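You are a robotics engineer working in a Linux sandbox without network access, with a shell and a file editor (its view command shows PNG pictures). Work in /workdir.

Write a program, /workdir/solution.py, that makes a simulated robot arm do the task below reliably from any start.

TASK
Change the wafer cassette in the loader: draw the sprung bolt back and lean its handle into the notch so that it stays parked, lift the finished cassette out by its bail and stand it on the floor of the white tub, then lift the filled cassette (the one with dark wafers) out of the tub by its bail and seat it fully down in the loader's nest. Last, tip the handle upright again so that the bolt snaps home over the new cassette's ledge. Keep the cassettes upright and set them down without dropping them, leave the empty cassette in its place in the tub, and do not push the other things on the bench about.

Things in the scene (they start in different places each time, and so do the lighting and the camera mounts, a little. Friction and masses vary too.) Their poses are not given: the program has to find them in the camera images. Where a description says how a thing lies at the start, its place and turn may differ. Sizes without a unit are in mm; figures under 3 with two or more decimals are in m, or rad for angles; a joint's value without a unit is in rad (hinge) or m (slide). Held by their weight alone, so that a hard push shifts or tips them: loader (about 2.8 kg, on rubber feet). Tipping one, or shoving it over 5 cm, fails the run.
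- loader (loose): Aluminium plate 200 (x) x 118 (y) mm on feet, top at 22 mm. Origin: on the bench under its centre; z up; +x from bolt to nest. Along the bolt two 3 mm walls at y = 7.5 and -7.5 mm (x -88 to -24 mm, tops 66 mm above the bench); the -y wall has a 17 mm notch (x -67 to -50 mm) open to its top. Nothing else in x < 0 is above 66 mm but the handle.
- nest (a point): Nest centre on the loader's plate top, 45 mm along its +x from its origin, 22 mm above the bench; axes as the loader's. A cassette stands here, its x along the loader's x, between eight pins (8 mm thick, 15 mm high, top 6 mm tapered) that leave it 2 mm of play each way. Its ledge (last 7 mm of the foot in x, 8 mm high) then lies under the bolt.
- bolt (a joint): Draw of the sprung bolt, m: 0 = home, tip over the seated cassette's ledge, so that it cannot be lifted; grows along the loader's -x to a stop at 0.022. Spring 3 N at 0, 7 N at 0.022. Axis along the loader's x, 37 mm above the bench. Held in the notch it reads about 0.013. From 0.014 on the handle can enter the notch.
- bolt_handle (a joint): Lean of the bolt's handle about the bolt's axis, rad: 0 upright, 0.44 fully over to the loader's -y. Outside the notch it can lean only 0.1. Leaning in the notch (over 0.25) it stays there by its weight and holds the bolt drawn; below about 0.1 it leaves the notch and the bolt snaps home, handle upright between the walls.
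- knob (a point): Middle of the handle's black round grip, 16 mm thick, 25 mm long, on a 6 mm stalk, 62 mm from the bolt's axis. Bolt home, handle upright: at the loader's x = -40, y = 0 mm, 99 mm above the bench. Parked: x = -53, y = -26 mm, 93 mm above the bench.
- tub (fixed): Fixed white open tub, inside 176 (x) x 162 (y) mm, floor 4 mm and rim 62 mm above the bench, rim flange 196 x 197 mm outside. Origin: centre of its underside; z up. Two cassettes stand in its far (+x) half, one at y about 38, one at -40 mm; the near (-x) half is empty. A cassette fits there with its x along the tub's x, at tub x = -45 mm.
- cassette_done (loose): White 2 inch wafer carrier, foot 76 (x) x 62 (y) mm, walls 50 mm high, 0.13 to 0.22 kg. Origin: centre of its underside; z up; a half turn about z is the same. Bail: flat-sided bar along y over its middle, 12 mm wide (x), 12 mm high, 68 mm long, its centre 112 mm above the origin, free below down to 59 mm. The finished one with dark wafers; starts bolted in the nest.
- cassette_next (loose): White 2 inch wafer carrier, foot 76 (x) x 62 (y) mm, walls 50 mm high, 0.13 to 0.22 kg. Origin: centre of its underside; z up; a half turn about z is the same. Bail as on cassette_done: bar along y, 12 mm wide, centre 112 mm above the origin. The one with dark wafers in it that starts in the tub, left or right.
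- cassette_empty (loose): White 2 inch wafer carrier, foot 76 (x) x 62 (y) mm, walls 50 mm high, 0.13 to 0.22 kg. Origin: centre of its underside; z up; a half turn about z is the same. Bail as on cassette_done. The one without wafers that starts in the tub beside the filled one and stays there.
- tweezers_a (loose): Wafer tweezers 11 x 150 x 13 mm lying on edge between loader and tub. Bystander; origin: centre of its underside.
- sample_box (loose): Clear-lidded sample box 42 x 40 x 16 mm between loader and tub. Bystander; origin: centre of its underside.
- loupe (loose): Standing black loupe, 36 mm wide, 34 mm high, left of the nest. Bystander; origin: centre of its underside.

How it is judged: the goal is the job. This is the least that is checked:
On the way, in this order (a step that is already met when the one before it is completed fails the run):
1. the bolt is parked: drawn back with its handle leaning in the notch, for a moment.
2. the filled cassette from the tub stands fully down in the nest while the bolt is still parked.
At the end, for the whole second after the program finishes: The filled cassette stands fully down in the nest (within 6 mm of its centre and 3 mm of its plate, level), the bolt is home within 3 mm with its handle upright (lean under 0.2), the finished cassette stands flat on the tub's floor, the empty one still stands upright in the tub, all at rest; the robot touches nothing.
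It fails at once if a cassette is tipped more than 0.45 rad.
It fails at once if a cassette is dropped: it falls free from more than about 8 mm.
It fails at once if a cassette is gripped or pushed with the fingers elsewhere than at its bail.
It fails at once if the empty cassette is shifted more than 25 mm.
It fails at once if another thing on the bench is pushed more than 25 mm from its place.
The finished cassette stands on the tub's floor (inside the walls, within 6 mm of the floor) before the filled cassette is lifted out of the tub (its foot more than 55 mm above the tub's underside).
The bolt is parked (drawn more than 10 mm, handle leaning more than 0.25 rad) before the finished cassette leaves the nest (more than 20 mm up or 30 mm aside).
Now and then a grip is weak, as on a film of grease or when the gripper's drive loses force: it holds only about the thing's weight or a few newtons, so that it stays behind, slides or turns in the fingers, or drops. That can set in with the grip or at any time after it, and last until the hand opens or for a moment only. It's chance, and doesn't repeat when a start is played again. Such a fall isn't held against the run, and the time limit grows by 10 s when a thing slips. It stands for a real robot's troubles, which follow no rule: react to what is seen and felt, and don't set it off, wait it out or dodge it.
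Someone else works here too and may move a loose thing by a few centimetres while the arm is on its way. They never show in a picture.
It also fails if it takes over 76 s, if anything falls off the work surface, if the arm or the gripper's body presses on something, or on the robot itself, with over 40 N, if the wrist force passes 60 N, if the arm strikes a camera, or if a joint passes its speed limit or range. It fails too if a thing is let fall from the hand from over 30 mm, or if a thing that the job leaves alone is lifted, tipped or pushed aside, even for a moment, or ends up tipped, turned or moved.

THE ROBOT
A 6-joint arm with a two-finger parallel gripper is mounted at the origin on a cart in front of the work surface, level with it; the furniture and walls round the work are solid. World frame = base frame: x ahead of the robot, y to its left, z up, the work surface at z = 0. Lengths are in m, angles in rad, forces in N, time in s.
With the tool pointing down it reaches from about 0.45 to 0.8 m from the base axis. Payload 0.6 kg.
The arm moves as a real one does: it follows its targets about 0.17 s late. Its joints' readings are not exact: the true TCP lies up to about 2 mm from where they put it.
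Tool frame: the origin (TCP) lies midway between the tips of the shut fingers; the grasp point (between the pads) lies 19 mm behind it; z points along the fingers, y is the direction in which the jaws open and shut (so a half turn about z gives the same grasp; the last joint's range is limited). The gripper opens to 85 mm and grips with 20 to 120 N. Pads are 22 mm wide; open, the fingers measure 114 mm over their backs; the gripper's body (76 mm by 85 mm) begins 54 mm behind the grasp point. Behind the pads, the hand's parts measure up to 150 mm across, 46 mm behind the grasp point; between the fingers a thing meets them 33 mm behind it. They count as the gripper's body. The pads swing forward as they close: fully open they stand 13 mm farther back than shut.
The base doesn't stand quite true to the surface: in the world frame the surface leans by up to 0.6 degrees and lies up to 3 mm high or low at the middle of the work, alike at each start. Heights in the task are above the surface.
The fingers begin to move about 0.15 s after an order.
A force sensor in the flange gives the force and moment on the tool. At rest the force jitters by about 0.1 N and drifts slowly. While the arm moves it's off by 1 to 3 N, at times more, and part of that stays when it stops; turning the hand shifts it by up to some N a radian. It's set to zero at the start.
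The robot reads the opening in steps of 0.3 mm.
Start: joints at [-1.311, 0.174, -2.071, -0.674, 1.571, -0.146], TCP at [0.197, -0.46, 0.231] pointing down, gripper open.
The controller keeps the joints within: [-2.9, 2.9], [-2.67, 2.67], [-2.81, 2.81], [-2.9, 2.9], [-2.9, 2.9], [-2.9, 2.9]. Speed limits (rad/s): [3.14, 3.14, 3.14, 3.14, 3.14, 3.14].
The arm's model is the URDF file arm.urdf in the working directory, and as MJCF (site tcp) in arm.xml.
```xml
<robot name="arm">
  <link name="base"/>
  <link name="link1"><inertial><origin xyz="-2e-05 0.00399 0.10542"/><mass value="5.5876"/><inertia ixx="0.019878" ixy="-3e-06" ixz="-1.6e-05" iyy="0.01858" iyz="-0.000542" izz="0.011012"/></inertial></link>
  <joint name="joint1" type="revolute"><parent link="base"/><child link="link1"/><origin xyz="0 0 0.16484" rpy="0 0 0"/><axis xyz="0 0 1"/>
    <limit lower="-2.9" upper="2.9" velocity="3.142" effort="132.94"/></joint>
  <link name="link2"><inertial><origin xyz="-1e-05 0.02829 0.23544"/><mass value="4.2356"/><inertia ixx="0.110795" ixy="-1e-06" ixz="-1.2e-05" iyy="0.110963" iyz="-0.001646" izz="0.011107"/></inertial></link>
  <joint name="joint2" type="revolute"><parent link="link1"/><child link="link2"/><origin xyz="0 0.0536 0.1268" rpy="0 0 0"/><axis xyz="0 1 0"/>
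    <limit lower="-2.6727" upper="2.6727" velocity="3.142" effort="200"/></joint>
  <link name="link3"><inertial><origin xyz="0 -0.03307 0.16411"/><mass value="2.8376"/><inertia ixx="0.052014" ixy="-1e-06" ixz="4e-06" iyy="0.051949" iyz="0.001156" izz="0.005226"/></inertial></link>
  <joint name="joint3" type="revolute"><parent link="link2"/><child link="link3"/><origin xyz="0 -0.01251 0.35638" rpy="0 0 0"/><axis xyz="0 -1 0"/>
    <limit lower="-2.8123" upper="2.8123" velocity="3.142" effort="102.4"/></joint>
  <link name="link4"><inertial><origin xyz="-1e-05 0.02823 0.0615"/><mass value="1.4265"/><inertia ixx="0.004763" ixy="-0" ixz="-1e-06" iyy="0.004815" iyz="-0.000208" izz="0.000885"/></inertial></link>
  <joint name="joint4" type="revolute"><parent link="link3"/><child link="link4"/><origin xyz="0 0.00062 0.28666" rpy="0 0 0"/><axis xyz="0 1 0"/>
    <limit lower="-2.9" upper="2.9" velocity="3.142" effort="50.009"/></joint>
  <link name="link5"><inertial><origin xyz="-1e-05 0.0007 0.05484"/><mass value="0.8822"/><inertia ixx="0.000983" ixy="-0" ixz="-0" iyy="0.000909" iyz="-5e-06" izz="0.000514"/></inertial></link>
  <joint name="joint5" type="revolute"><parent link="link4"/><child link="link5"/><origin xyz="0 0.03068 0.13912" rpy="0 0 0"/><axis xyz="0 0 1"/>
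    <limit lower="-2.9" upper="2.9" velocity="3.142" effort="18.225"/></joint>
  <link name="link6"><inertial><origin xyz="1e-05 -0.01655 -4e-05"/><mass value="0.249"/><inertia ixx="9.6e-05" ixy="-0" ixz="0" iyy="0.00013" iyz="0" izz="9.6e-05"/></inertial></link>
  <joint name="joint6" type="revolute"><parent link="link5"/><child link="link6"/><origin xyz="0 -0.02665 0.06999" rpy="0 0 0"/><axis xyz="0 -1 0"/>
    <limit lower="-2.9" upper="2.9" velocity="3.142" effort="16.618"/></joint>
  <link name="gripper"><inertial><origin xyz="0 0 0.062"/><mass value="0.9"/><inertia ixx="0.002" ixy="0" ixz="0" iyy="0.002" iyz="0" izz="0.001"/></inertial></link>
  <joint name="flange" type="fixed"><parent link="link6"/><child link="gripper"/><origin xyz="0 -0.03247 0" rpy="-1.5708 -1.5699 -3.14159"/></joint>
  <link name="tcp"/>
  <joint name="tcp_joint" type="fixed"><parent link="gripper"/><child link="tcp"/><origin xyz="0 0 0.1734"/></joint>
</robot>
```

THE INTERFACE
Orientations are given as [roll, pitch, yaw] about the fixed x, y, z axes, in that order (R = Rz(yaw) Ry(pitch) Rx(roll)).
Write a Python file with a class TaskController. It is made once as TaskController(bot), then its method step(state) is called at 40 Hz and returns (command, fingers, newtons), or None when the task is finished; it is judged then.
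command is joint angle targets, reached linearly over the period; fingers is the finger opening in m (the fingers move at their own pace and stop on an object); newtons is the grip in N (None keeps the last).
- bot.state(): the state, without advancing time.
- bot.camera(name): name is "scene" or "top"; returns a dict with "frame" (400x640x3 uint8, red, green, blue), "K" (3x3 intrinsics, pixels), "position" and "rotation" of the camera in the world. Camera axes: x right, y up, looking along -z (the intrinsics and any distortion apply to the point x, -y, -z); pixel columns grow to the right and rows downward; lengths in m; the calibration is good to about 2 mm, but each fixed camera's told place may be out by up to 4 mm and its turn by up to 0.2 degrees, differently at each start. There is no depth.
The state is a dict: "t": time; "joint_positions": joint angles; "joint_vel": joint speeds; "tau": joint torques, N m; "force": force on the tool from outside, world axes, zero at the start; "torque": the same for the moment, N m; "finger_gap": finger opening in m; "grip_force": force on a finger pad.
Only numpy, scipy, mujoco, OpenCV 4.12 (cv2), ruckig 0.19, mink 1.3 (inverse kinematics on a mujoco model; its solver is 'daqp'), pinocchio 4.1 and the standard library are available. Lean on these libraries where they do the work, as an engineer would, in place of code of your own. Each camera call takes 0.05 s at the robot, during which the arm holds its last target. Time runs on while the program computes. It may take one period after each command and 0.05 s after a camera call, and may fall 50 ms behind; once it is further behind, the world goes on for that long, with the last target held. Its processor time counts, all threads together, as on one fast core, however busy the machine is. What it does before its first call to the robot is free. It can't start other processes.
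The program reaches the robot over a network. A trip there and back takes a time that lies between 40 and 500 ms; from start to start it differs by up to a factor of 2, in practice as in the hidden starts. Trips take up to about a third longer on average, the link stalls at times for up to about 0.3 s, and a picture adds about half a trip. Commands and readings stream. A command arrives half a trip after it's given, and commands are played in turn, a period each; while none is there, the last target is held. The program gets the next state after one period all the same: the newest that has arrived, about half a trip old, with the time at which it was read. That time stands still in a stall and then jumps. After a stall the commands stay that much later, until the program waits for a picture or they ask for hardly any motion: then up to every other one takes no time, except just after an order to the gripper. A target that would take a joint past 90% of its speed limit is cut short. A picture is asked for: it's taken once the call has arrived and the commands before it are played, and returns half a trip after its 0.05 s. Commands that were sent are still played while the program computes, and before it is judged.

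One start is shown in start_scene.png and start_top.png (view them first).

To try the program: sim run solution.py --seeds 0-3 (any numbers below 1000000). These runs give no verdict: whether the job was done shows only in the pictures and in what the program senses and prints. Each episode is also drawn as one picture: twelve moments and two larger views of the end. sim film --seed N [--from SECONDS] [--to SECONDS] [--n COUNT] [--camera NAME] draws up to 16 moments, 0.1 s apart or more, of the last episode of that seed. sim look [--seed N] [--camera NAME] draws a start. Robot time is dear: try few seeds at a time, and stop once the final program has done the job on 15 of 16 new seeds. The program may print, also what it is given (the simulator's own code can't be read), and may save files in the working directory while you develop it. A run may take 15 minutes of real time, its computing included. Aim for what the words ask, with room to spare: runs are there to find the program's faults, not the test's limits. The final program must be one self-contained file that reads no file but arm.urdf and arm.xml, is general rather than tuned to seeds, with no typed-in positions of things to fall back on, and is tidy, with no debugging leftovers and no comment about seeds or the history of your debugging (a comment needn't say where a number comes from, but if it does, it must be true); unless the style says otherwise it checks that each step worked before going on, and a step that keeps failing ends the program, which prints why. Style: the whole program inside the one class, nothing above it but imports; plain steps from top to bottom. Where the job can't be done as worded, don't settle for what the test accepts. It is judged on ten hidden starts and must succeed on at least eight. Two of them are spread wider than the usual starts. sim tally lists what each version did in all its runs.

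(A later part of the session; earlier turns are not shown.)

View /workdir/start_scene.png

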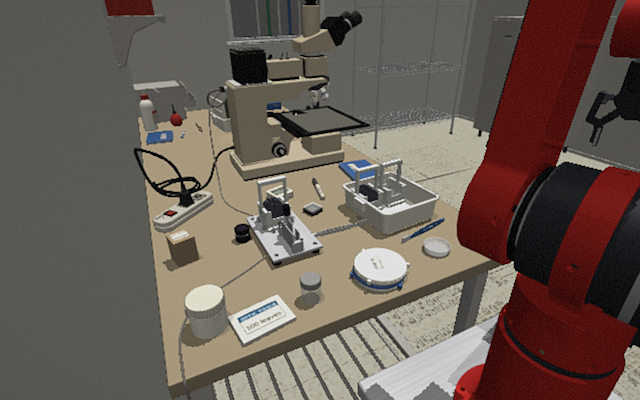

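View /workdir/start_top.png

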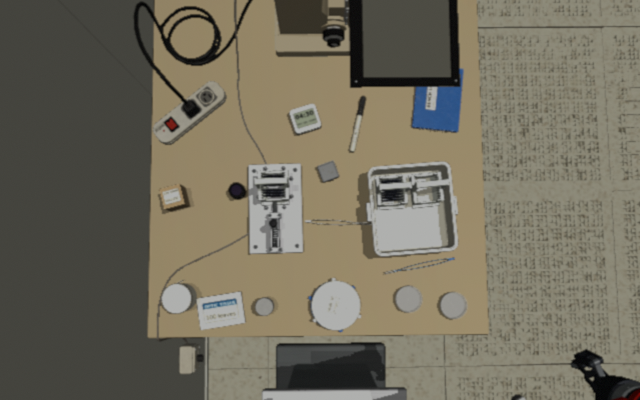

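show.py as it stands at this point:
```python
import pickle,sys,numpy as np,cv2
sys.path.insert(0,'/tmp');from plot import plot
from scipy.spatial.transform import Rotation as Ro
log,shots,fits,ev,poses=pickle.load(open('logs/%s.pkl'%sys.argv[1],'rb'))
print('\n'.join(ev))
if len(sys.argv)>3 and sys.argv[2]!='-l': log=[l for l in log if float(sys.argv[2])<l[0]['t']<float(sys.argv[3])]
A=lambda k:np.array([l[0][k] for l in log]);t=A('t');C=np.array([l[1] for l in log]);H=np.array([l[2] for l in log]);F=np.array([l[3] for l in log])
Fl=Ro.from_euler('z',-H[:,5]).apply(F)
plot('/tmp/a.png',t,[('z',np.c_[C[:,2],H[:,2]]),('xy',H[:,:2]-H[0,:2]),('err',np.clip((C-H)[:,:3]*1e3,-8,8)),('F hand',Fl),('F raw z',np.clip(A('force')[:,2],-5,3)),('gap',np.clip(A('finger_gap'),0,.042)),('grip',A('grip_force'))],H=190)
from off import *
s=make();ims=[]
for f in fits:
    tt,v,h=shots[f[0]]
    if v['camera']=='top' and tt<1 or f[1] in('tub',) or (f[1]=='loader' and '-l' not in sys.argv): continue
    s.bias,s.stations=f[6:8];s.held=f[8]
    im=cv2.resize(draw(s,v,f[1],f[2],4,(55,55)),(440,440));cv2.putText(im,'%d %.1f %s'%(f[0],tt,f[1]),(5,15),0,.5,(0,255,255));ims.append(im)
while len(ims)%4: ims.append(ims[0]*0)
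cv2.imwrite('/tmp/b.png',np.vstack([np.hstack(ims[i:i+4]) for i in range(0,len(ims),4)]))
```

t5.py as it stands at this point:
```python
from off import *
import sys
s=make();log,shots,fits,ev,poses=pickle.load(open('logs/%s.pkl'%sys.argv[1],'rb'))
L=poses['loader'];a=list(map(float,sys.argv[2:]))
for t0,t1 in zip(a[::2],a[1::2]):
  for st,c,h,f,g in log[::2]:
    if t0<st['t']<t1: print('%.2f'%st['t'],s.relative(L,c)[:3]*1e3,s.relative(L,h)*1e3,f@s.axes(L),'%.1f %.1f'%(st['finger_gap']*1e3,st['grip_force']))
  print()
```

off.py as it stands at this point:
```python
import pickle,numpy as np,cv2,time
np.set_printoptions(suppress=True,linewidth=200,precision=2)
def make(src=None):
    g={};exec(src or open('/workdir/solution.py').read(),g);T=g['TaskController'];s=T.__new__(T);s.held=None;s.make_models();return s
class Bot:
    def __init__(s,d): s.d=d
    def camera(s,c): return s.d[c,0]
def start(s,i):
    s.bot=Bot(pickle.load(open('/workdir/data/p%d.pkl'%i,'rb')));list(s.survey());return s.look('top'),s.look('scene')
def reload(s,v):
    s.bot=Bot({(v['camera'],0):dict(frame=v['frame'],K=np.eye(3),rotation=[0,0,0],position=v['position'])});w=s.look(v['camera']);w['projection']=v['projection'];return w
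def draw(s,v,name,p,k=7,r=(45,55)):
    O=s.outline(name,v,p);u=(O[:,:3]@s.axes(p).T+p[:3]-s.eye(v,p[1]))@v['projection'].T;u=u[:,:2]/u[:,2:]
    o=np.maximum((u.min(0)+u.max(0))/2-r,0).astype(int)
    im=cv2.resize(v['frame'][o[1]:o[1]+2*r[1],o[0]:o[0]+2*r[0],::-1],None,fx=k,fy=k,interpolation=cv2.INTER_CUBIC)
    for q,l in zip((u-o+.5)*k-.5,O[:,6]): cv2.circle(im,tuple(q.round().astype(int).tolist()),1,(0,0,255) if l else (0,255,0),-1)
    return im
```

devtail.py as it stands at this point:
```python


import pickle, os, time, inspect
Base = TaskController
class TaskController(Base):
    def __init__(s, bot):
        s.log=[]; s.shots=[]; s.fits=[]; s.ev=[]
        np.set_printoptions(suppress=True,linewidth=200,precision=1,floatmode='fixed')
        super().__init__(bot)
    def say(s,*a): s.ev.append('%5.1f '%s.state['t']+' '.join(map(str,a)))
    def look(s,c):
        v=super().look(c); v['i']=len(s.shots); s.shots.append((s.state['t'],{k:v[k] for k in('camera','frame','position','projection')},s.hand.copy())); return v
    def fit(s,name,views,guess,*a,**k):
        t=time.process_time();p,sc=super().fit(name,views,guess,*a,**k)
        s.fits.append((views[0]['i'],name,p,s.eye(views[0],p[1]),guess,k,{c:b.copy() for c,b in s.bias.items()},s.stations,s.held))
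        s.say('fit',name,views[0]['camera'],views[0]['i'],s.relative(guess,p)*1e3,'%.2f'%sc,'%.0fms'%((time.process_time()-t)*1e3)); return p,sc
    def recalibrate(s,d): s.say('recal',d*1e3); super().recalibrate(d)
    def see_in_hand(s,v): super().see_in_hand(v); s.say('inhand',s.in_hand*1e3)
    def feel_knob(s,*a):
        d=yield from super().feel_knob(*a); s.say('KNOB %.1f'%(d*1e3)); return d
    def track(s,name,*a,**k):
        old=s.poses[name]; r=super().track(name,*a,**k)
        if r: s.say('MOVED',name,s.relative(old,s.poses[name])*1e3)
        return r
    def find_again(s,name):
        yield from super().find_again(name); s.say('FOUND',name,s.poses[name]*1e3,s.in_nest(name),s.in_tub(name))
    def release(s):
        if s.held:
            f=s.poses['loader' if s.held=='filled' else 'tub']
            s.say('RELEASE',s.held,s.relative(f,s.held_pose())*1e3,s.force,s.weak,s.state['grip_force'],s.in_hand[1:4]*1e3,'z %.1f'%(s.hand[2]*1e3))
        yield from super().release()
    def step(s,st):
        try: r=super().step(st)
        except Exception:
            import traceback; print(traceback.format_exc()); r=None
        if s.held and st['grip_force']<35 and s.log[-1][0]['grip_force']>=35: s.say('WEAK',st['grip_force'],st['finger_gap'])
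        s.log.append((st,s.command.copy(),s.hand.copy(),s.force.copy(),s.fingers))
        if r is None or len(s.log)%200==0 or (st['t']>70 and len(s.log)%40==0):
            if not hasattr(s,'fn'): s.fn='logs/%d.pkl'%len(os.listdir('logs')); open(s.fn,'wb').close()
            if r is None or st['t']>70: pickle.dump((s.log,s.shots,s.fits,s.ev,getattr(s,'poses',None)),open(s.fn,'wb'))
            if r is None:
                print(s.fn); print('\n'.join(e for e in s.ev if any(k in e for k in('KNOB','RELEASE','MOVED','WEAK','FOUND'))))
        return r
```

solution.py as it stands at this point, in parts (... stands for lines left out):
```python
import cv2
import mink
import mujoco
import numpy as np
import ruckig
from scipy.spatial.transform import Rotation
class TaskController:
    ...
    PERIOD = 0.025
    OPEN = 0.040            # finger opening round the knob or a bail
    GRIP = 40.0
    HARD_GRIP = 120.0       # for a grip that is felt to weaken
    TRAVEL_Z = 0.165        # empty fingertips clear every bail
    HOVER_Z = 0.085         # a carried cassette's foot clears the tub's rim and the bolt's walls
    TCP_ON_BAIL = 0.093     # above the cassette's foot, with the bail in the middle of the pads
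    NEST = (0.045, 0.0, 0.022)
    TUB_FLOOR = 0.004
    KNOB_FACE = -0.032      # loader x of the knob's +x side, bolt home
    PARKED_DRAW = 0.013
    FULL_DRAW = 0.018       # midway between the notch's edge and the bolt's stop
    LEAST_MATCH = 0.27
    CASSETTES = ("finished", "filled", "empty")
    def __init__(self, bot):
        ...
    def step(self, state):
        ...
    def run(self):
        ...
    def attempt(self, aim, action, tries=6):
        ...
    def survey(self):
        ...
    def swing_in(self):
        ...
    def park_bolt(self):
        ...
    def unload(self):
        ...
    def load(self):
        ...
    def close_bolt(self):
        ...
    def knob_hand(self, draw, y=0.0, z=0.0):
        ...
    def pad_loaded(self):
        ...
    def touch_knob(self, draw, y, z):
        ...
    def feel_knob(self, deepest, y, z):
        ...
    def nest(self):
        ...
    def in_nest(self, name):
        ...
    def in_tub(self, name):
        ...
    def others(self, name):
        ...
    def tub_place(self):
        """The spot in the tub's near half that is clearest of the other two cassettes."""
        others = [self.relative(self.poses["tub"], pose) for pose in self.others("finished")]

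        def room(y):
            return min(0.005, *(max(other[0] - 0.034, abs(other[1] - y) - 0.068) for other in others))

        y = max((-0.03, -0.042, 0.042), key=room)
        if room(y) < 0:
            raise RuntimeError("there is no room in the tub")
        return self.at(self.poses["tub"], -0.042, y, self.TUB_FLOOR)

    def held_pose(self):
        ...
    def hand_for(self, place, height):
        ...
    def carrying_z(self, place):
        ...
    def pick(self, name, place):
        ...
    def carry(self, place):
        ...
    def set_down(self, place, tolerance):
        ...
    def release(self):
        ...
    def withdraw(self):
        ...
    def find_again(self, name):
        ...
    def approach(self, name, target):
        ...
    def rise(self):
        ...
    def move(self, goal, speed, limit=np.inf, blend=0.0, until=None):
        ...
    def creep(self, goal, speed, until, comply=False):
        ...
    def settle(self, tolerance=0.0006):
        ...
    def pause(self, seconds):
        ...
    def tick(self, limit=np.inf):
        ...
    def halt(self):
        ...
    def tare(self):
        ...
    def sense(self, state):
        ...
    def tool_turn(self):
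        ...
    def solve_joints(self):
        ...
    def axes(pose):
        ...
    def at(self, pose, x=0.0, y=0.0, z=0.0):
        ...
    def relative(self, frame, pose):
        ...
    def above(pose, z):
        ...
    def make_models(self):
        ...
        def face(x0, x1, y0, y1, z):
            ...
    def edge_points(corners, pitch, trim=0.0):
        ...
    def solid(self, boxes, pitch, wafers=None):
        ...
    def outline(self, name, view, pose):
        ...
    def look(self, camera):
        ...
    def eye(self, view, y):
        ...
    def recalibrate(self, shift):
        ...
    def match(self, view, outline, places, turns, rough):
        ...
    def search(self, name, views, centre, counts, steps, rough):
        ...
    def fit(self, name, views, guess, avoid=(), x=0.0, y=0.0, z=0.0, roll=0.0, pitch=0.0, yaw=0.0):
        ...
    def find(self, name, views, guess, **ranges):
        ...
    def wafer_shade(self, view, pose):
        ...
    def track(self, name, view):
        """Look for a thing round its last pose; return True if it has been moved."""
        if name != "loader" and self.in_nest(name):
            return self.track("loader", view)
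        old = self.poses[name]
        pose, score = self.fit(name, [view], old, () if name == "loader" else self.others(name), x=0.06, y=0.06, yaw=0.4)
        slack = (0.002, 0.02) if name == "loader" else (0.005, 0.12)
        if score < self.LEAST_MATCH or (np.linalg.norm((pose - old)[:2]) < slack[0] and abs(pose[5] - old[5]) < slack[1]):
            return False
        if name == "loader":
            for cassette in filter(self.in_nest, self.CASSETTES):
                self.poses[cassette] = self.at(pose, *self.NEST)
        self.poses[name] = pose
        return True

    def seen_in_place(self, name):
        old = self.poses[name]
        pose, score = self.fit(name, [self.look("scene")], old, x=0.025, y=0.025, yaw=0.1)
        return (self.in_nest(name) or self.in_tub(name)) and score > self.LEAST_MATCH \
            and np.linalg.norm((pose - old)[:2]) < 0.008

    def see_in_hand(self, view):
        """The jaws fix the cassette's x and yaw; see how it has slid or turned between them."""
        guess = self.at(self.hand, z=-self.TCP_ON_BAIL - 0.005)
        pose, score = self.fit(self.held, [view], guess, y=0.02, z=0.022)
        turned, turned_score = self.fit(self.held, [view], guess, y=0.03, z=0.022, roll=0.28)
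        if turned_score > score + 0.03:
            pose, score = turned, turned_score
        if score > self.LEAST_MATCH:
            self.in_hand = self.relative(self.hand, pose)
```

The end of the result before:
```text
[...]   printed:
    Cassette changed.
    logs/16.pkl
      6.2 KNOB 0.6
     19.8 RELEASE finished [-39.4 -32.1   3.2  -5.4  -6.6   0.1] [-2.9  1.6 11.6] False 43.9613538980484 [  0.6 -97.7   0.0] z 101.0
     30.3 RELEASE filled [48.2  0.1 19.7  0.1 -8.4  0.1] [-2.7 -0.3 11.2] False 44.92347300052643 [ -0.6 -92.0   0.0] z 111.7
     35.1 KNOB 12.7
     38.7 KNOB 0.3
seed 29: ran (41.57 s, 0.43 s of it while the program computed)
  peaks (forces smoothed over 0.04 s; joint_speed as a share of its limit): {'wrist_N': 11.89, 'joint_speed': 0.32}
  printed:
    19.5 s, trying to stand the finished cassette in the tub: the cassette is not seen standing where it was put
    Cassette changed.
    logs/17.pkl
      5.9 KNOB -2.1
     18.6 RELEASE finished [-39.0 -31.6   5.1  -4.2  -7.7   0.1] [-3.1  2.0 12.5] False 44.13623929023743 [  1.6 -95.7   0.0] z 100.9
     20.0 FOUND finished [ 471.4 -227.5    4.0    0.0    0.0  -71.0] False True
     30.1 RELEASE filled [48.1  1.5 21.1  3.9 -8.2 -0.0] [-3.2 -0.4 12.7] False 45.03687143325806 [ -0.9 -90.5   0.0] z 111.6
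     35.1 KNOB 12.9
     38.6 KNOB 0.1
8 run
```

```bash
cd /workdir; python show.py 11 | grep -E "fit (filled|empty)"; cp /tmp/b.png /tmp/c.png; python show.py 12 20 36| grep -E "fit (filled|empty)"; python show.py 15 >/dev/null;  python show.py 12 20 36 >/dev/null; grep -a "" /dev/null; for n in 13 15 17; do python - <<E
import pickle
print('\n'.join(e for e in pickle.load(open('logs/$n.pkl','rb'))[3] if 'fit finished' in e or ($n==13 and float(e[:5])<9)));print()
E
done
```

View /tmp/c.png

View /tmp/b.png

View /tmp/a.png

```text
  0.0 fit empty top 0 [  7.6  -1.3   0.0   0.0   0.0 -37.5] 0.43 4ms
  0.0 fit empty top 0 [ 1.9  0.0  0.0  0.0  0.0 15.0] 0.55 4ms
  9.6 fit empty top 4 [0.0 0.0 0.0 0.0 0.0 0.0] 0.43 8ms
  9.6 fit filled top 4 [0.0 0.0 0.0 0.0 0.0 0.0] 0.55 4ms
 15.4 fit filled scene 7 [0.9 1.3 0.0 0.0 0.0 0.0] 0.37 16ms
 20.7 fit filled scene 9 [ 2.2 -0.0  0.0  0.0  0.0 97.5] 0.38 16ms
 22.2 fit filled scene 10 [   1.2   -0.4    0.0    0.0    0.0 -120.0] 0.40 24ms
 23.4 fit filled scene 11 [  1.3  -0.2   0.0   0.0   0.0 112.5] 0.39 20ms
 24.8 fit filled scene 12 [ -0.6   1.8   0.0   0.0   0.0 255.0] 0.36 16ms
 26.0 fit filled scene 13 [  0.1  -1.3   0.0   0.0   0.0 -45.0] 0.38 20ms
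 27.4 fit filled scene 14 [  1.6  -1.2   0.0   0.0   0.0 -15.0] 0.40 20ms
 31.9 fit filled scene 15 [ 0.0 -1.9  7.0  0.0  0.0  0.0] 0.46 12ms
 31.9 fit filled scene 15 [ -0.0  -2.8   6.8 -21.9   0.0   0.0] 0.46 20ms
 33.1 fit filled scene 16 [-0.0 -1.6  7.7  0.0  0.0  0.0] 0.45 12ms
 33.1 fit filled scene 16 [  0.0  -2.5   7.3 -17.5   0.0   0.0] 0.46 20ms
 36.8 fit filled scene 17 [-1.9  0.3  0.0  0.0  0.0  0.0] 0.52 12ms
  0.0 fit empty top 0 [  2.8   1.2   0.0   0.0   0.0 -22.5] 0.48 4ms
  0.0 fit empty top 0 [  4.7   2.8   0.0   0.0   0.0 -37.5] 0.44 8ms
  9.5 fit empty top 4 [0.0 0.0 0.0 0.0 0.0 0.0] 0.49 8ms
  9.5 fit filled top 4 [0.0 0.0 0.0 0.0 0.0 0.0] 0.45 4ms
 15.5 fit filled scene 7 [ 0.0 -3.1  0.0  0.0  0.0 15.0] 0.35 20ms
 21.0 fit filled scene 9 [ 0.6 -4.7  0.0  0.0  0.0  7.5] 0.38 20ms
 22.3 fit filled scene 10 [ 0.0 -4.7  0.0  0.0  0.0 -0.0] 0.36 24ms
 25.2 fit filled scene 11 [-0.3 -4.7  0.0  0.0  0.0  7.5] 0.38 16ms
 25.7 fit filled scene 12 [-0.3 -4.7  0.0  0.0  0.0 15.0] 0.38 19ms
 27.0 fit filled scene 13 [-2.1 -3.8  0.0  0.0  0.0 -7.5] 0.37 20ms
 29.7 fit filled scene 14 [-0.3 -4.4  0.0  0.0  0.0 22.5] 0.38 18ms
 30.2 fit filled scene 15 [  -0.1    3.1    0.0    0.0    0.0 -510.0] 0.36 20ms
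 31.2 fit filled scene 16 [  2.3  -6.7   0.0   0.0   0.0 517.5] 0.39 20ms
 32.3 fit filled scene 17 [ 1.3 -0.9  0.0  0.0  0.0  0.0] 0.38 20ms
 33.6 fit filled scene 18 [-0.3  0.3  0.0  0.0  0.0  0.0] 0.37 20ms
 38.3 fit filled scene 19 [-0.0  3.1  8.8  0.0  0.0  0.0] 0.41 16ms
 38.3 fit filled scene 19 [-0.0  4.0  8.7 13.1  0.0  0.0] 0.42 20ms
 39.4 fit filled scene 20 [-0.0  3.1  9.5  0.0  0.0  0.0] 0.37 12ms
 39.4 fit filled scene 20 [-0.0  4.6  9.2 26.3  0.0  0.0] 0.38 20ms
 43.3 fit filled scene 21 [-0.6  2.2  0.0  0.0  0.0 15.0] 0.49 19ms
  0.0 fit tub top 0 [ -27.5 -206.9    0.0    0.0    0.0  -13.5] 0.64 128ms
  0.0 fit loader top 0 [ -5.8 160.6   0.0   0.0   0.0 638.5] 0.71 176ms
  0.0 fit empty top 0 [ 4.3  1.2  0.0  0.0  0.0 37.5] 0.45 4ms
  0.0 fit empty top 0 [  4.7  -0.3   0.0   0.0   0.0 -37.5] 0.58 4ms
  0.0 fit tub scene 1 [-8.4  5.3  0.0  0.0  0.0  0.0] 0.47 4ms
  0.0 fit loader scene 1 [-7.2 10.3  0.0  0.0  0.0  0.0] 0.53 4ms
  0.0 recal [ 0.1  0.4 -0.0]
  3.0 fit loader scene 2 [-0.3  0.3  0.0  0.0  0.0  3.6] 0.51 12ms
  4.5 fit loader scene 3 [-0.3  0.3  0.0  0.0  0.0  7.1] 0.50 12ms
  8.1 KNOB -0.5
  8.1 recal [0.4 0.3 0.0]
 17.1 fit finished scene 7 [-1.9  2.2  0.0  0.0  0.0 -7.5] 0.46 16ms
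 24.1 fit finished scene 11 [0.0 1.6 0.5 0.0 0.0 0.0] 0.33 16ms
 24.1 fit finished scene 11 [ 0.0  1.3  0.7 -4.4  0.0  0.0] 0.33 24ms
 28.4 fit finished scene 12 [  1.5  -1.9   0.0   0.0   0.0 -30.0] 0.34 16ms

 16.1 fit finished scene 7 [-0.0  3.8  0.5  0.0  0.0  0.0] 0.43 12ms
 16.1 fit finished scene 7 [-0.0  4.1  0.5  8.8  0.0  0.0] 0.43 20ms
 20.3 fit finished scene 8 [ 5.3 -7.5  0.0  0.0  0.0 22.5] 0.42 16ms
 20.9 fit finished scene 9 [ 5.0 -7.5  0.0  0.0  0.0 15.0] 0.44 16ms
 22.6 fit finished top 10 [  2.5  -4.7 -15.5   0.0   0.0   0.0] 0.54 160ms
 22.6 fit finished top 10 [  0.3  -1.5   0.5 -30.6  -4.4   0.0] 0.56 484ms
 22.6 fit finished top 10 [-0.3  1.6 -0.5  0.0  0.0  0.0] 0.54 28ms

 15.4 fit finished scene 7 [0.0 1.6 2.2 0.0 0.0 0.0] 0.42 10ms
 15.4 fit finished scene 7 [ 0.0  1.0  2.3 -8.8  0.0  0.0] 0.42 23ms
 19.5 fit finished scene 8 [ 7.6 -3.7  0.0  0.0  0.0 60.0] 0.37 16ms
 20.0 fit finished scene 9 [ 5.6 -4.7  0.0  0.0  0.0  0.0] 0.39 19ms
```

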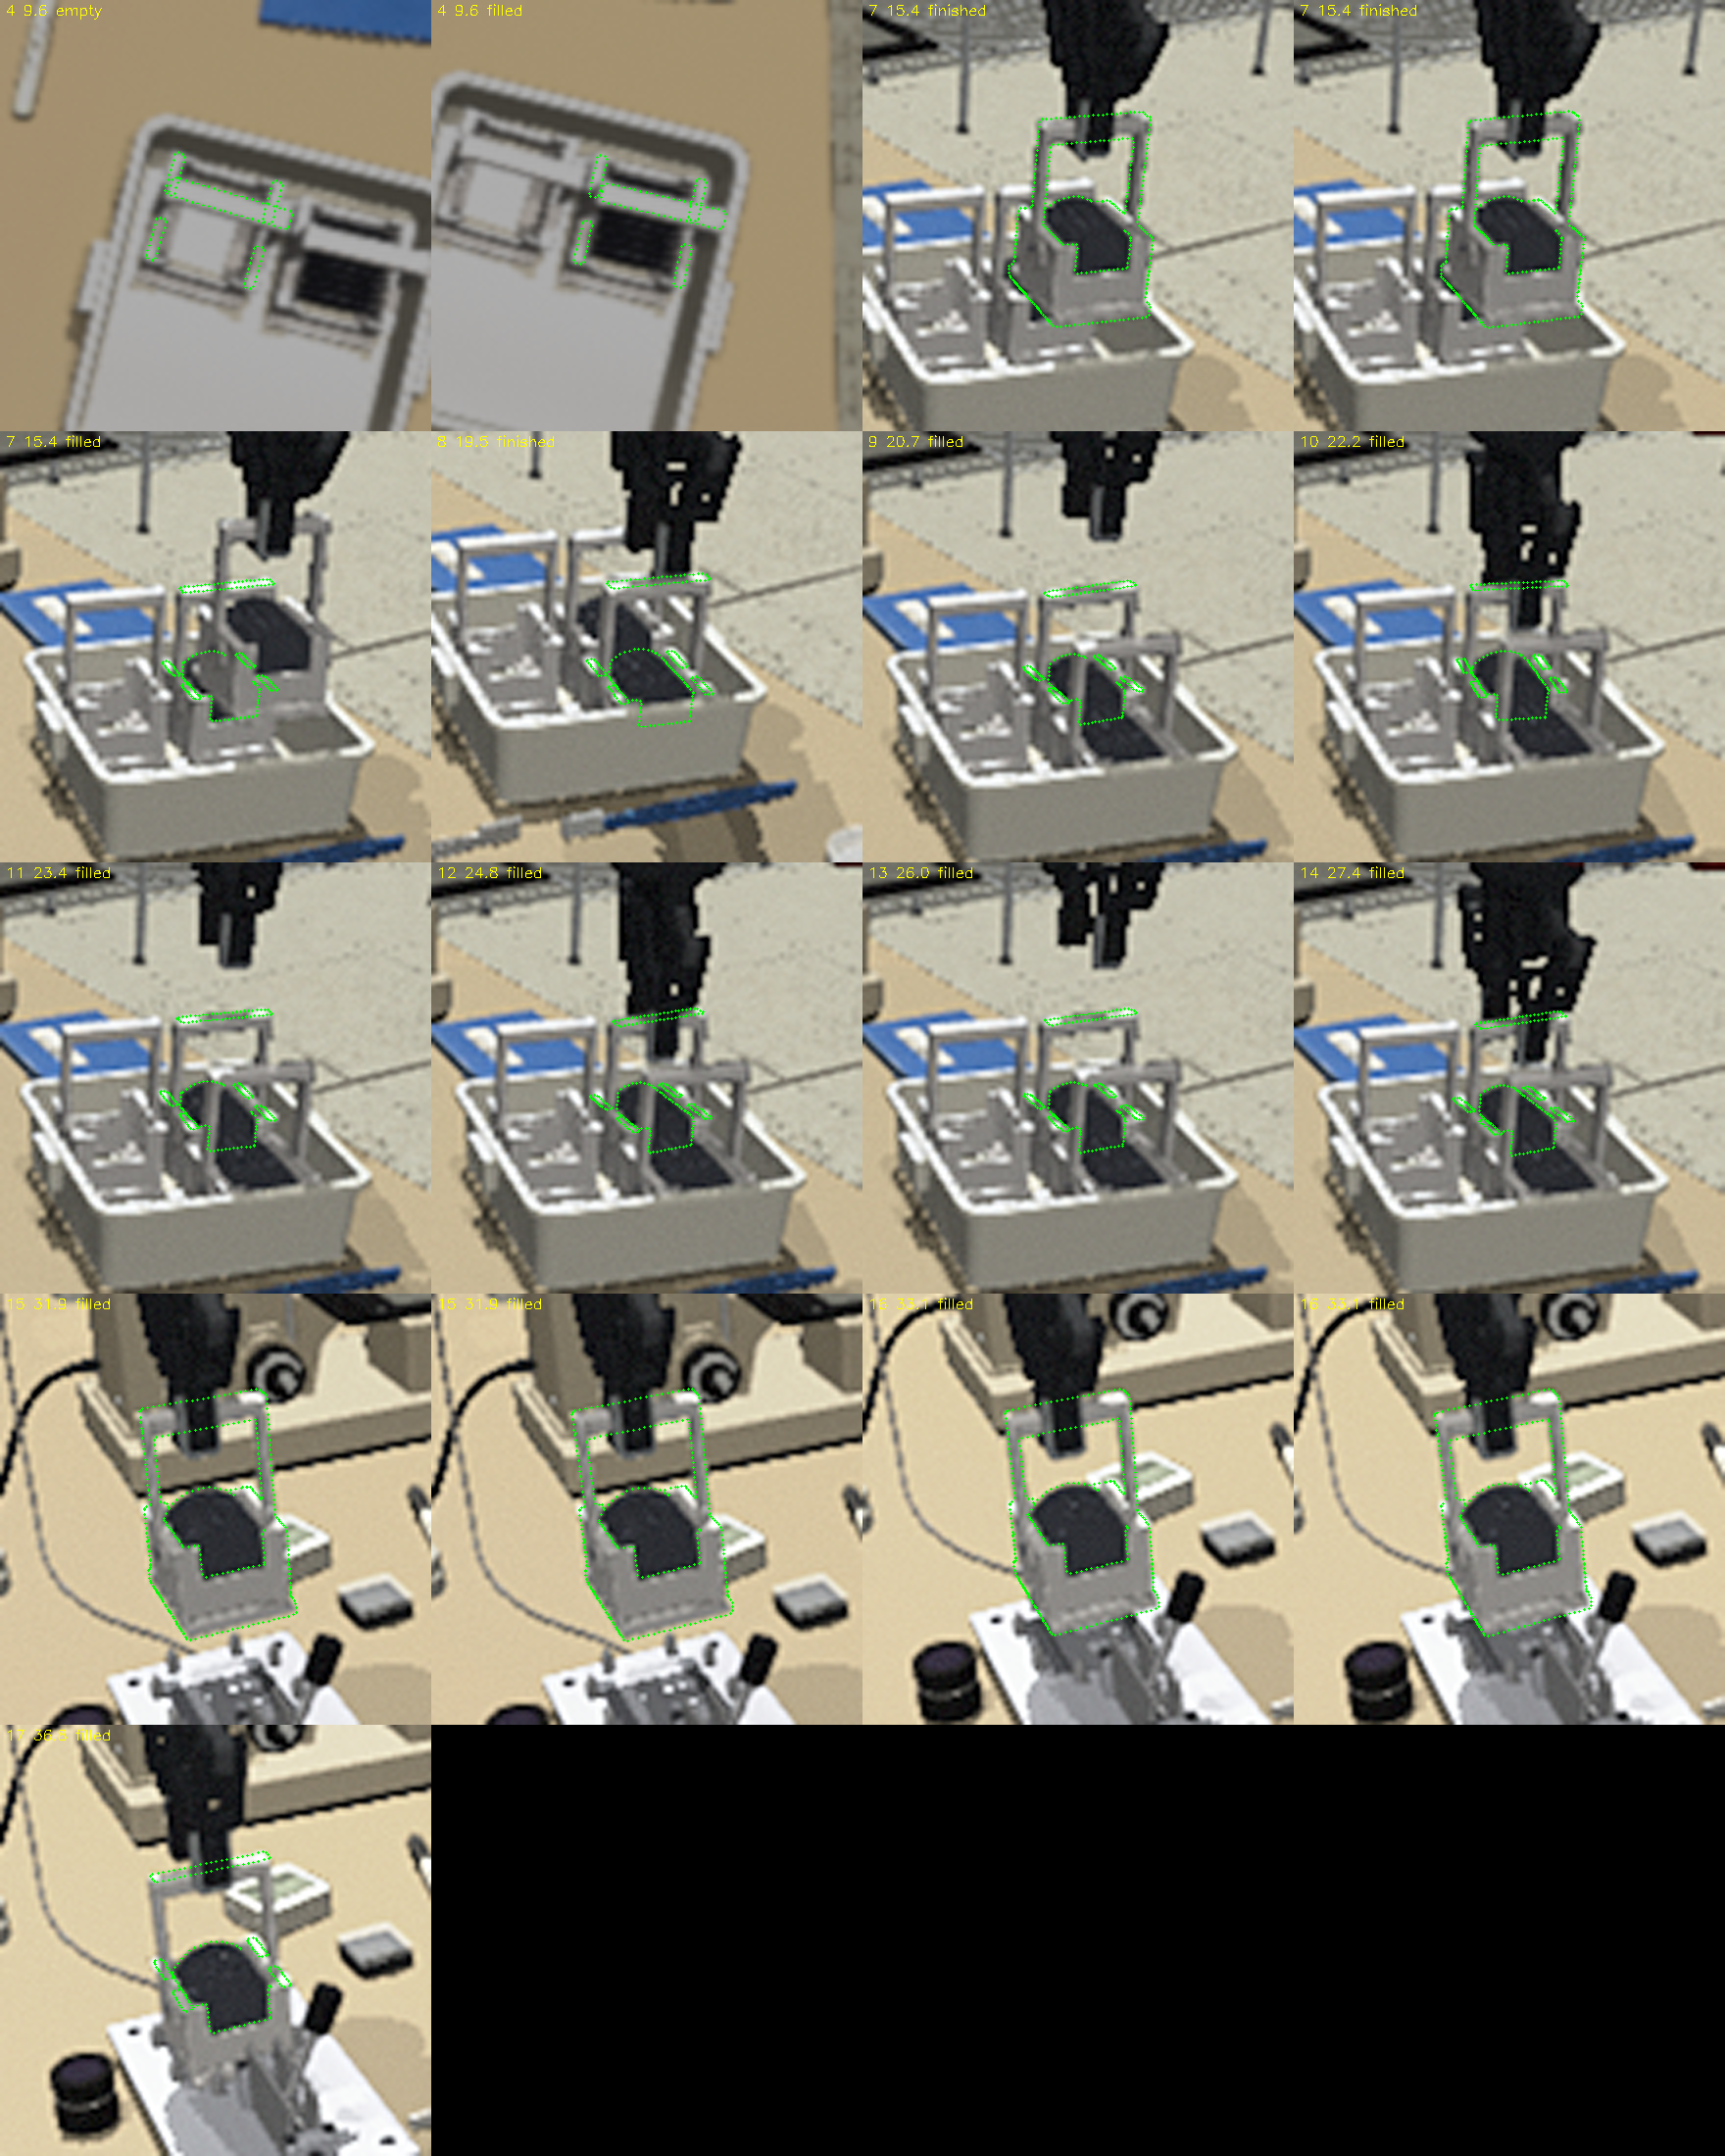

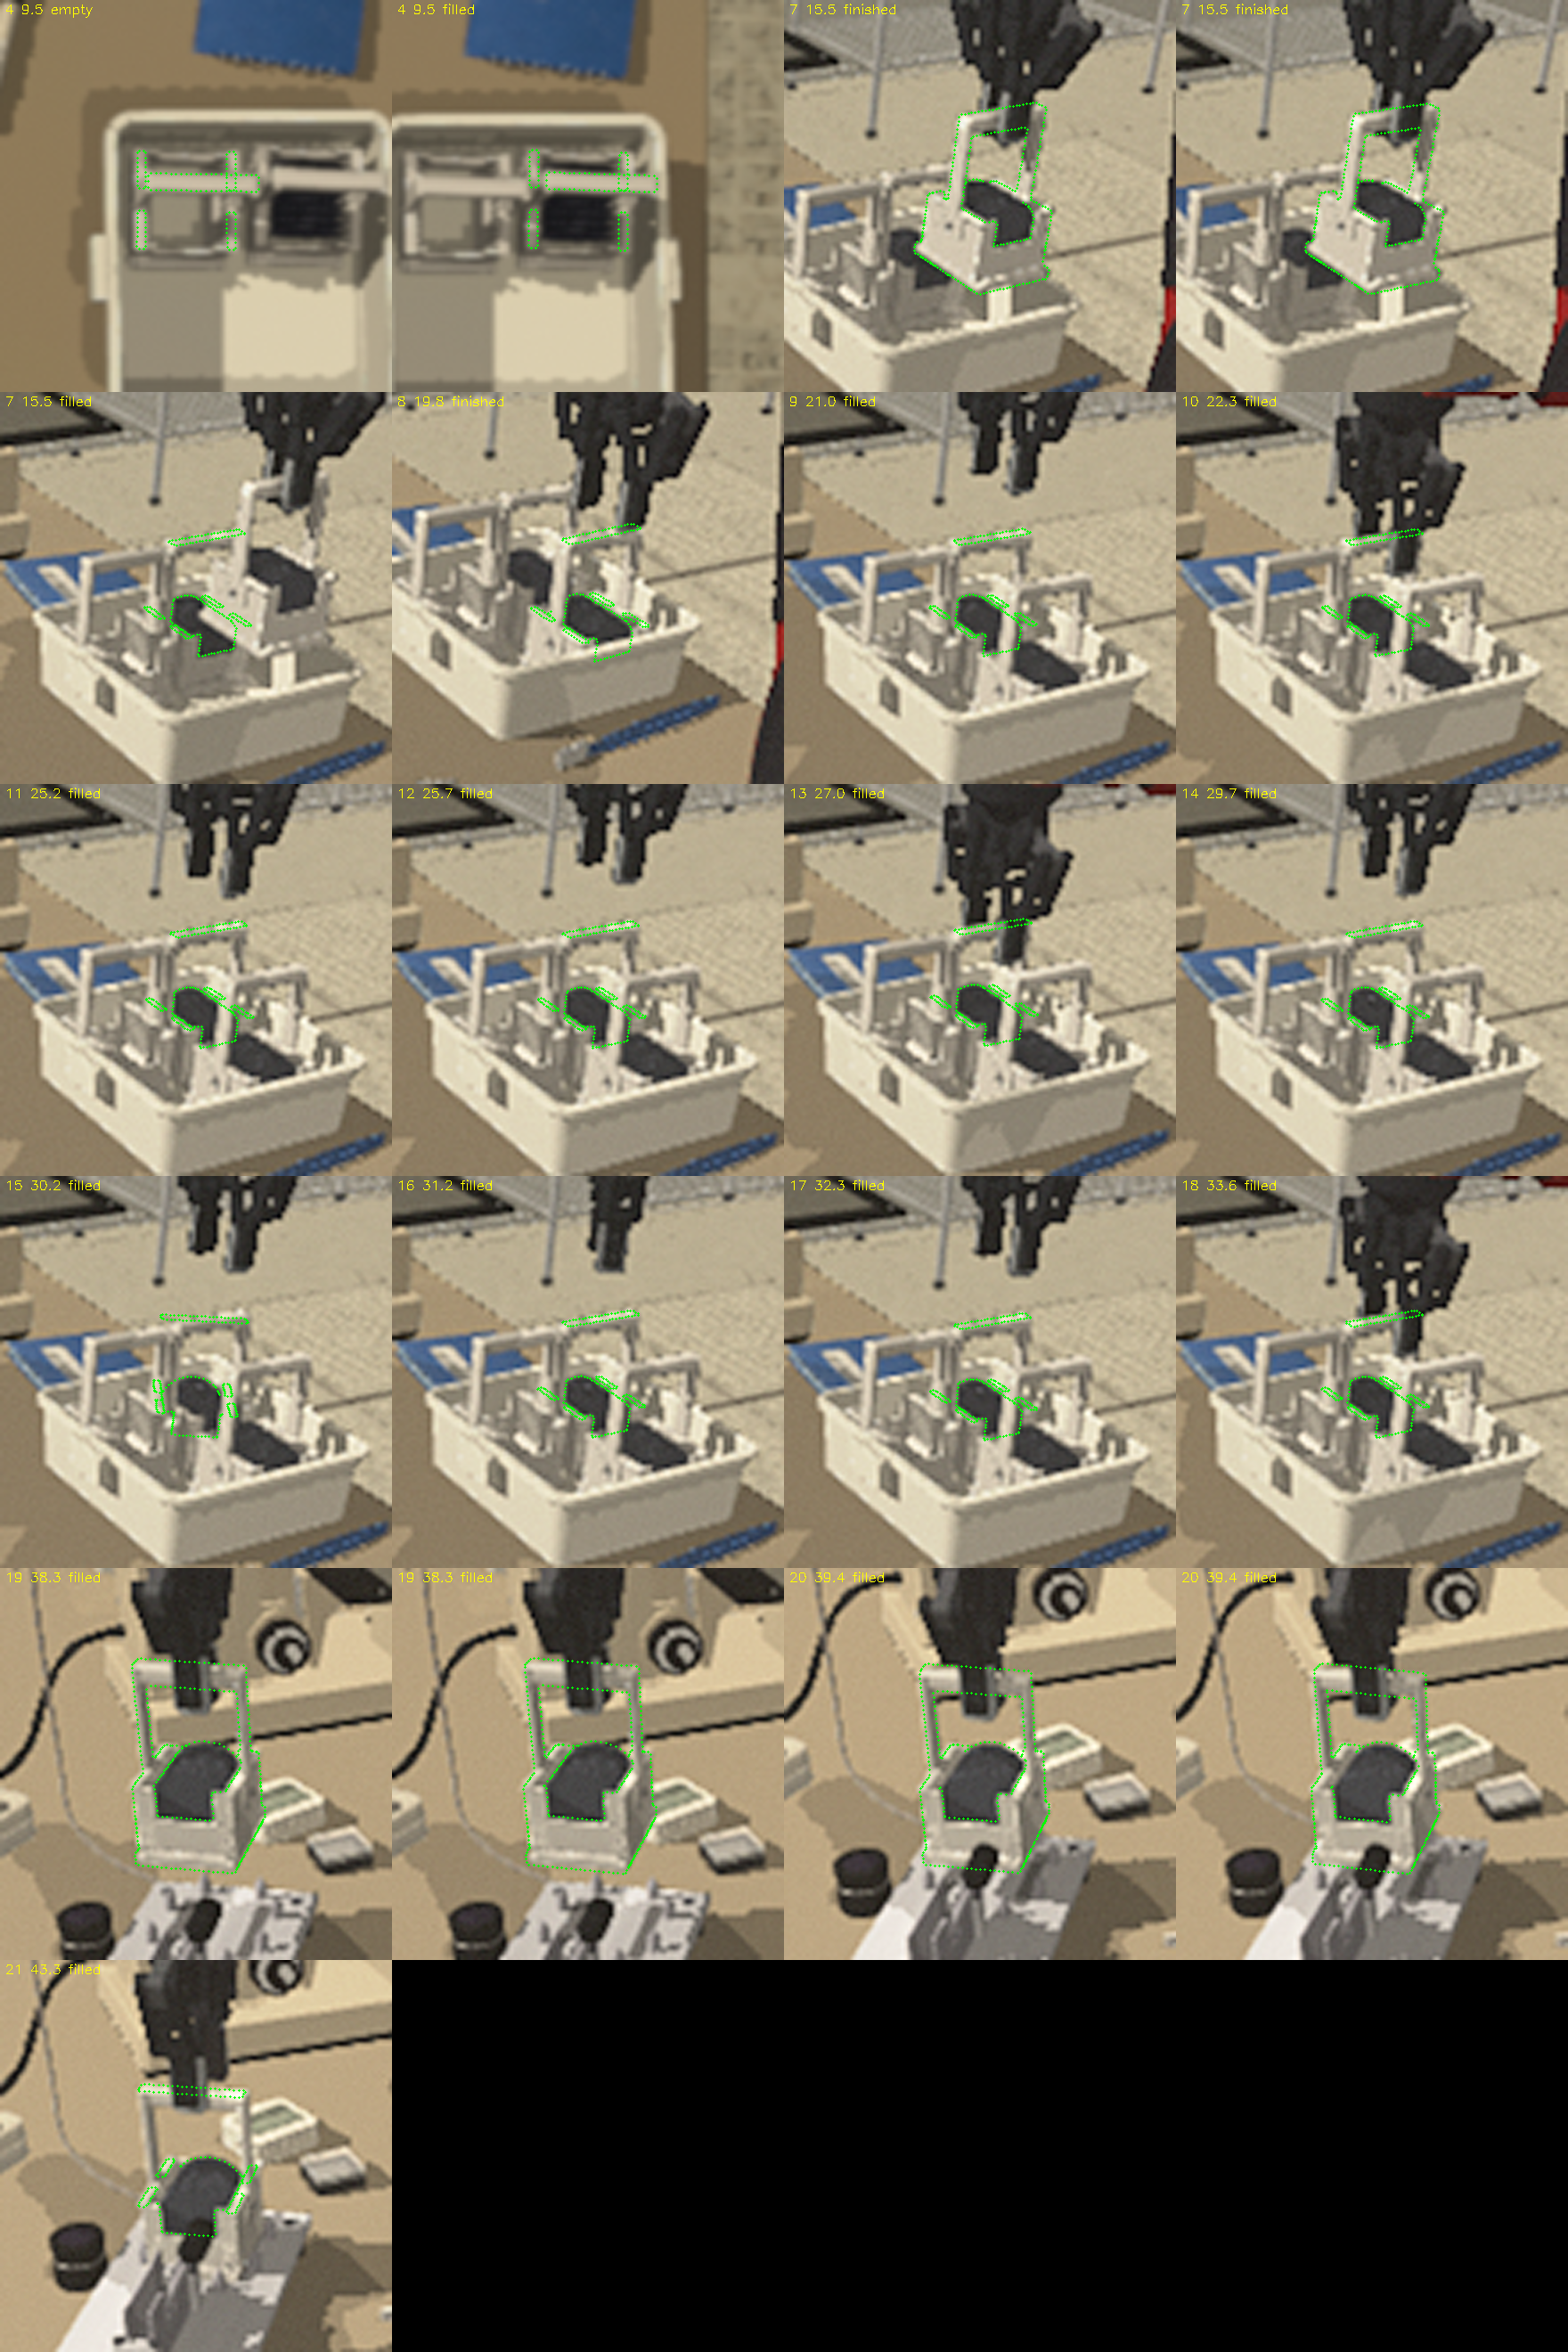

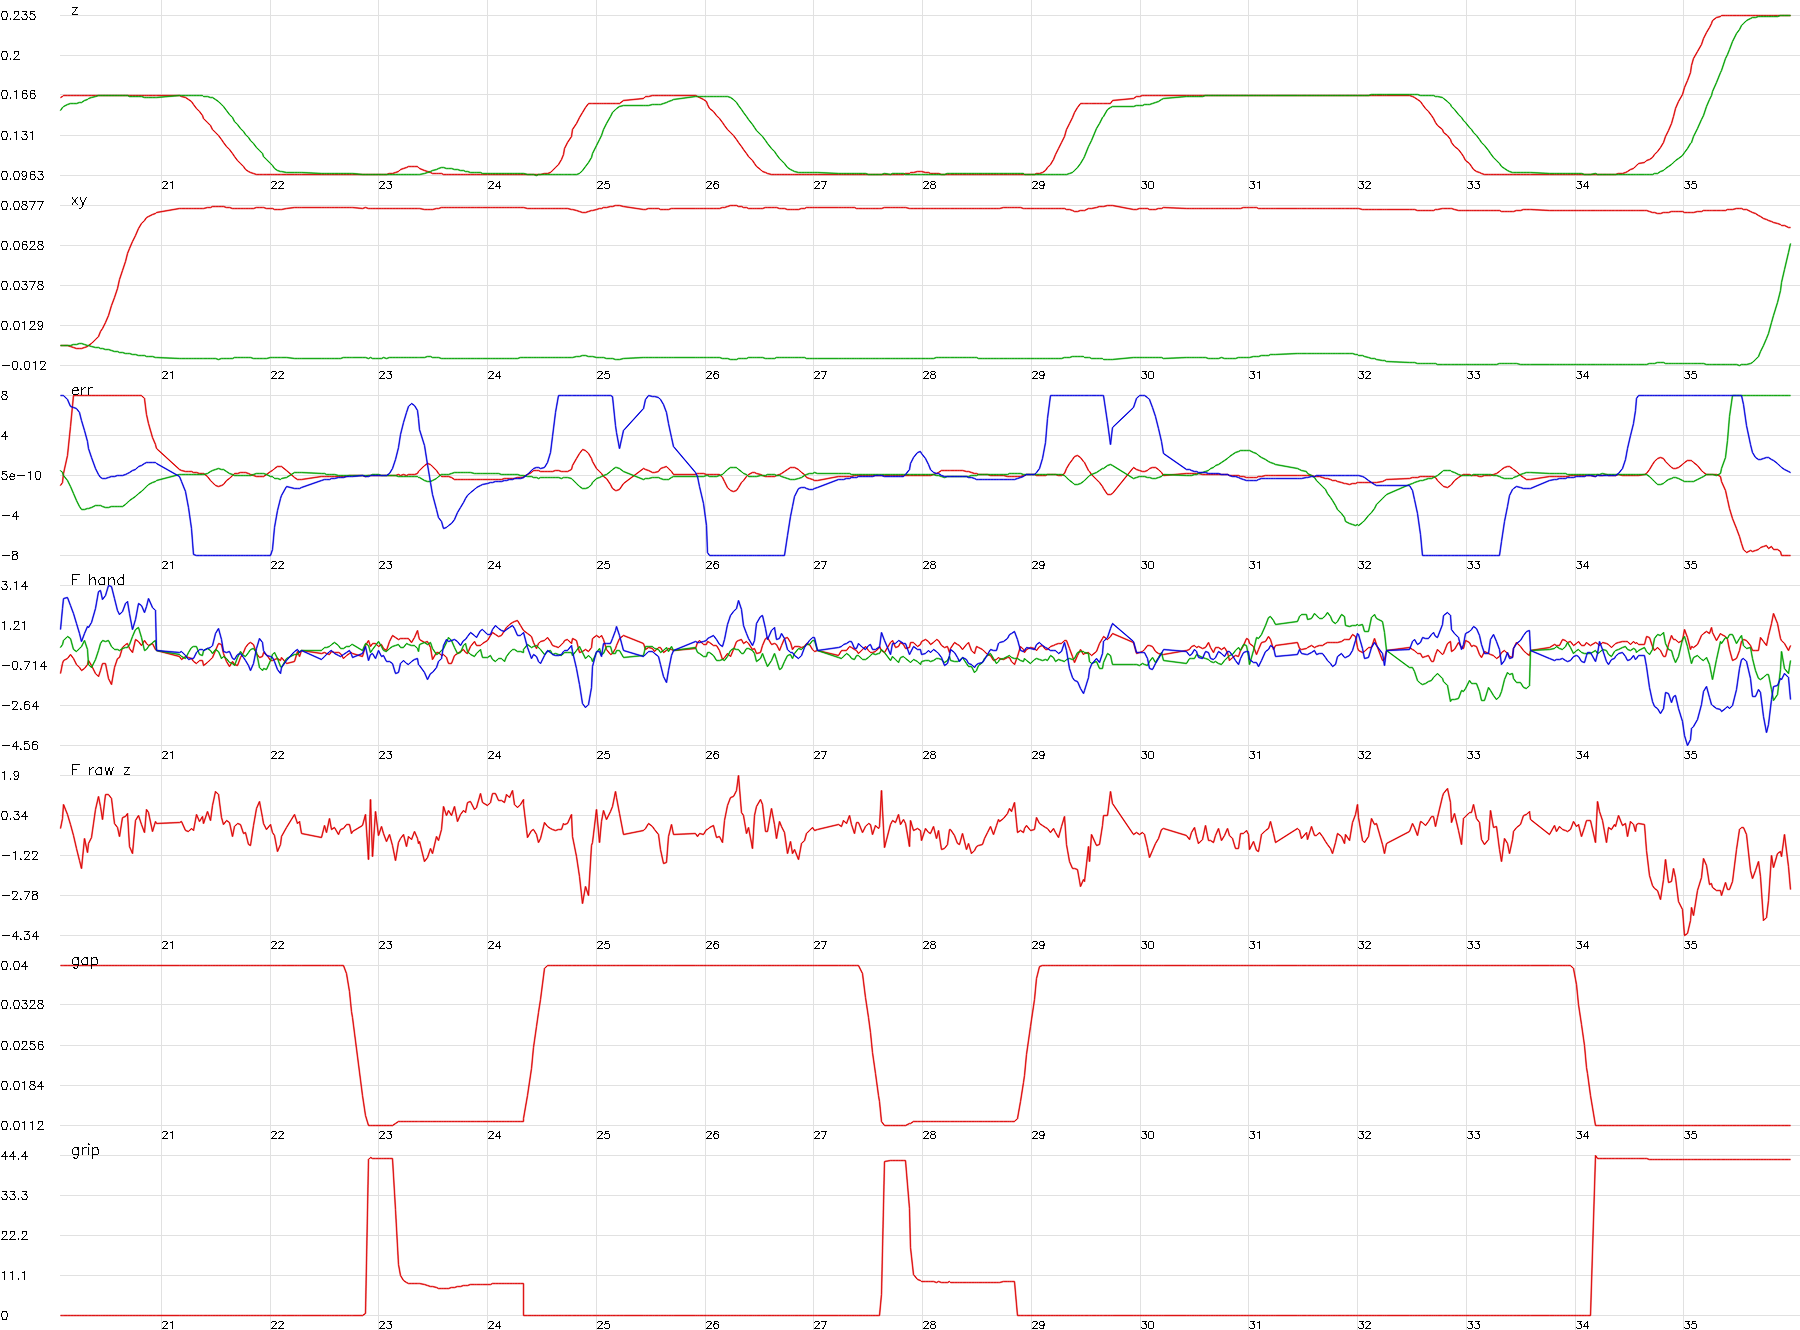

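```bash
cd /workdir; python t5.py 13 14.8 16.2 | awk 'NR%2==0' | cut -c1-6,100-; python - <<'E'
s=open('solution.py').read()
a=s[s.index("        pose, score = self.fit(name, [view], old, () if"):s.index("    def see_in_hand")]
s=s.replace(a,'''        if name == "loader":
            pose, score = self.fit(name, [view], old, x=0.06, y=0.06, yaw=0.4)
            moved = np.linalg.norm((pose - old)[:2]) > 0.002 or abs(pose[5] - old[5]) > 0.02
        else:
            # A cassette is often partly hidden, so only a clearly better match counts as a move.
            pose, score = self.fit(name, [view], old, self.others(name), x=0.06, y=0.06, yaw=0.3)
            moved = score > self.fit(name, [view], old, x=0.003, y=0.003)[1] + 0.05
        if not moved or score < self.LEAST_MATCH:
            return False
        if name == "loader":
            for cassette in filter(self.in_nest, self.CASSETTES):
                self.poses[cassette] = self.at(pose, *self.NEST)
        self.poses[name] = pose
        return True

    def seen_in_place(self, name):
        """Is the cassette seen where it is thought to stand, in the nest or in the tub?"""
        if not (self.in_nest(name) or self.in_tub(name)):
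            return False
        old = self.poses[name]
        pose, score = self.fit(name, [self.look("scene")], old, x=0.03, y=0.03, yaw=0.1)
        slack = 0.008 if self.in_nest(name) else 0.013
        return score > self.LEAST_MATCH and np.linalg.norm((pose - old)[:2]) < slack

''')
s=s.replace("max((-0.03, -0.042, 0.042)","max((-0.036, -0.042, 0.042)")
open('solution.py','w').write(s)
s=open('devtail.py').read()
s=s.replace("    def release(s):","""    def close_bolt(s):
        yield from super().close_bolt()
        T=s.look('top');S=s.look('scene');P=s.poses
        f=lambda n,v,g,**k:s.fit(n,[v],g,x=.03,y=.03,yaw=.2,**k)[0]
        t=f('tub',T,P['tub']);l=f('loader',S,P['loader']);i=[0,1,5]
        s.say('END done/tub',s.relative(t,f('finished',T,P['finished']))[i]*1e3,'empty shift',s.relative(P['empty'],f('empty',T,P['empty']))[i]*1e3,'filled/nest',s.relative(s.at(l,*s.NEST),f('filled',S,s.nest()))[i]*1e3,'loader',s.relative(P['loader'],l)[i]*1e3)
    def release(s):""").replace("'FOUND'))","'FOUND','END'))")
open('devtail.py','w').write(s)
E
cat > t7.py <<'E'
from off import *
s=make();rng=np.random.default_rng(0)
for n in range(1,18):
    log,shots,fits,ev,poses=pickle.load(open('logs/%d.pkl'%n,'rb'));out=[];p0=None
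    for f in fits:
        if f[1]!='filled' or f[8]=='filled' or f[5].get('x')!=.06: continue
        s.bias,s.stations,s.held=f[6:9];v=reload(s,shots[f[0]][1]);p0=f[4] if p0 is None else p0
        s.poses=dict(poses,filled=p0.copy())
        if s.held is None and v['camera']=='top': s.poses['finished']=s.nest()
        a=s.track('filled',v)
        g=s.at(p0,.025,rng.uniform(-.008,.008));g[5]+=rng.uniform(-.15,.15);s.poses['filled']=g;b=s.track('filled',v)
        e=s.relative(p0,s.poses['filled'])
        out.append('%s%s(%.0f,%.0f)'%('FALSE' if a else '', '' if b else 'MISS',np.hypot(*e[:2])*1e3,e[5]*1e3))
    print(n,*out)
E
python t7.py
```

```text
14.90 2.4
15.00 7.7
15.11 6.1
15.20 5.8
15.31 5.8
15.41 5.9
15.48 5.8
15.61 5.8
15.70 5.8
15.79 5.8
15.88 5.8
16.00 5.9
16.11 5.9

1 (1,21) (3,80) (3,79)
2 (2,-21) (3,-49) (3,-44)
3 (2,25) (1,83) (1,72)
4 (1,52) (2,7) (1,37)
5 (1,-5) (2,54) (1,15)
6 (1,12) (2,14) (1,11)
7 (2,-63) (1,-13) (4,59)
8 (1,4) (2,42) (2,37)
9 (2,2) (1,4) (1,10)
10 (0,0) (1,-9) (1,-14) (2,-15)
11 (0,-6) (1,-8) MISS(25,133) (1,-126) MISS(25,128) MISS(25,136) (1,90) (2,126)
12 (0,3) (3,14) (5,3) (4,3) (5,10) (4,1) (4,20) (4,19) (4,17) (4,7)
13 (0,7) (0,2) (1,45) (1,19) (0,-6)
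14 (0,2) (1,46) (4,-18) (4,-11)
15 (0,-3) (1,20) (3,-21) (3,49)
16 (0,5) (2,-15) (1,-19) (2,-14)
17 (0,3) (2,-26) (3,-45) (3,-54)
```

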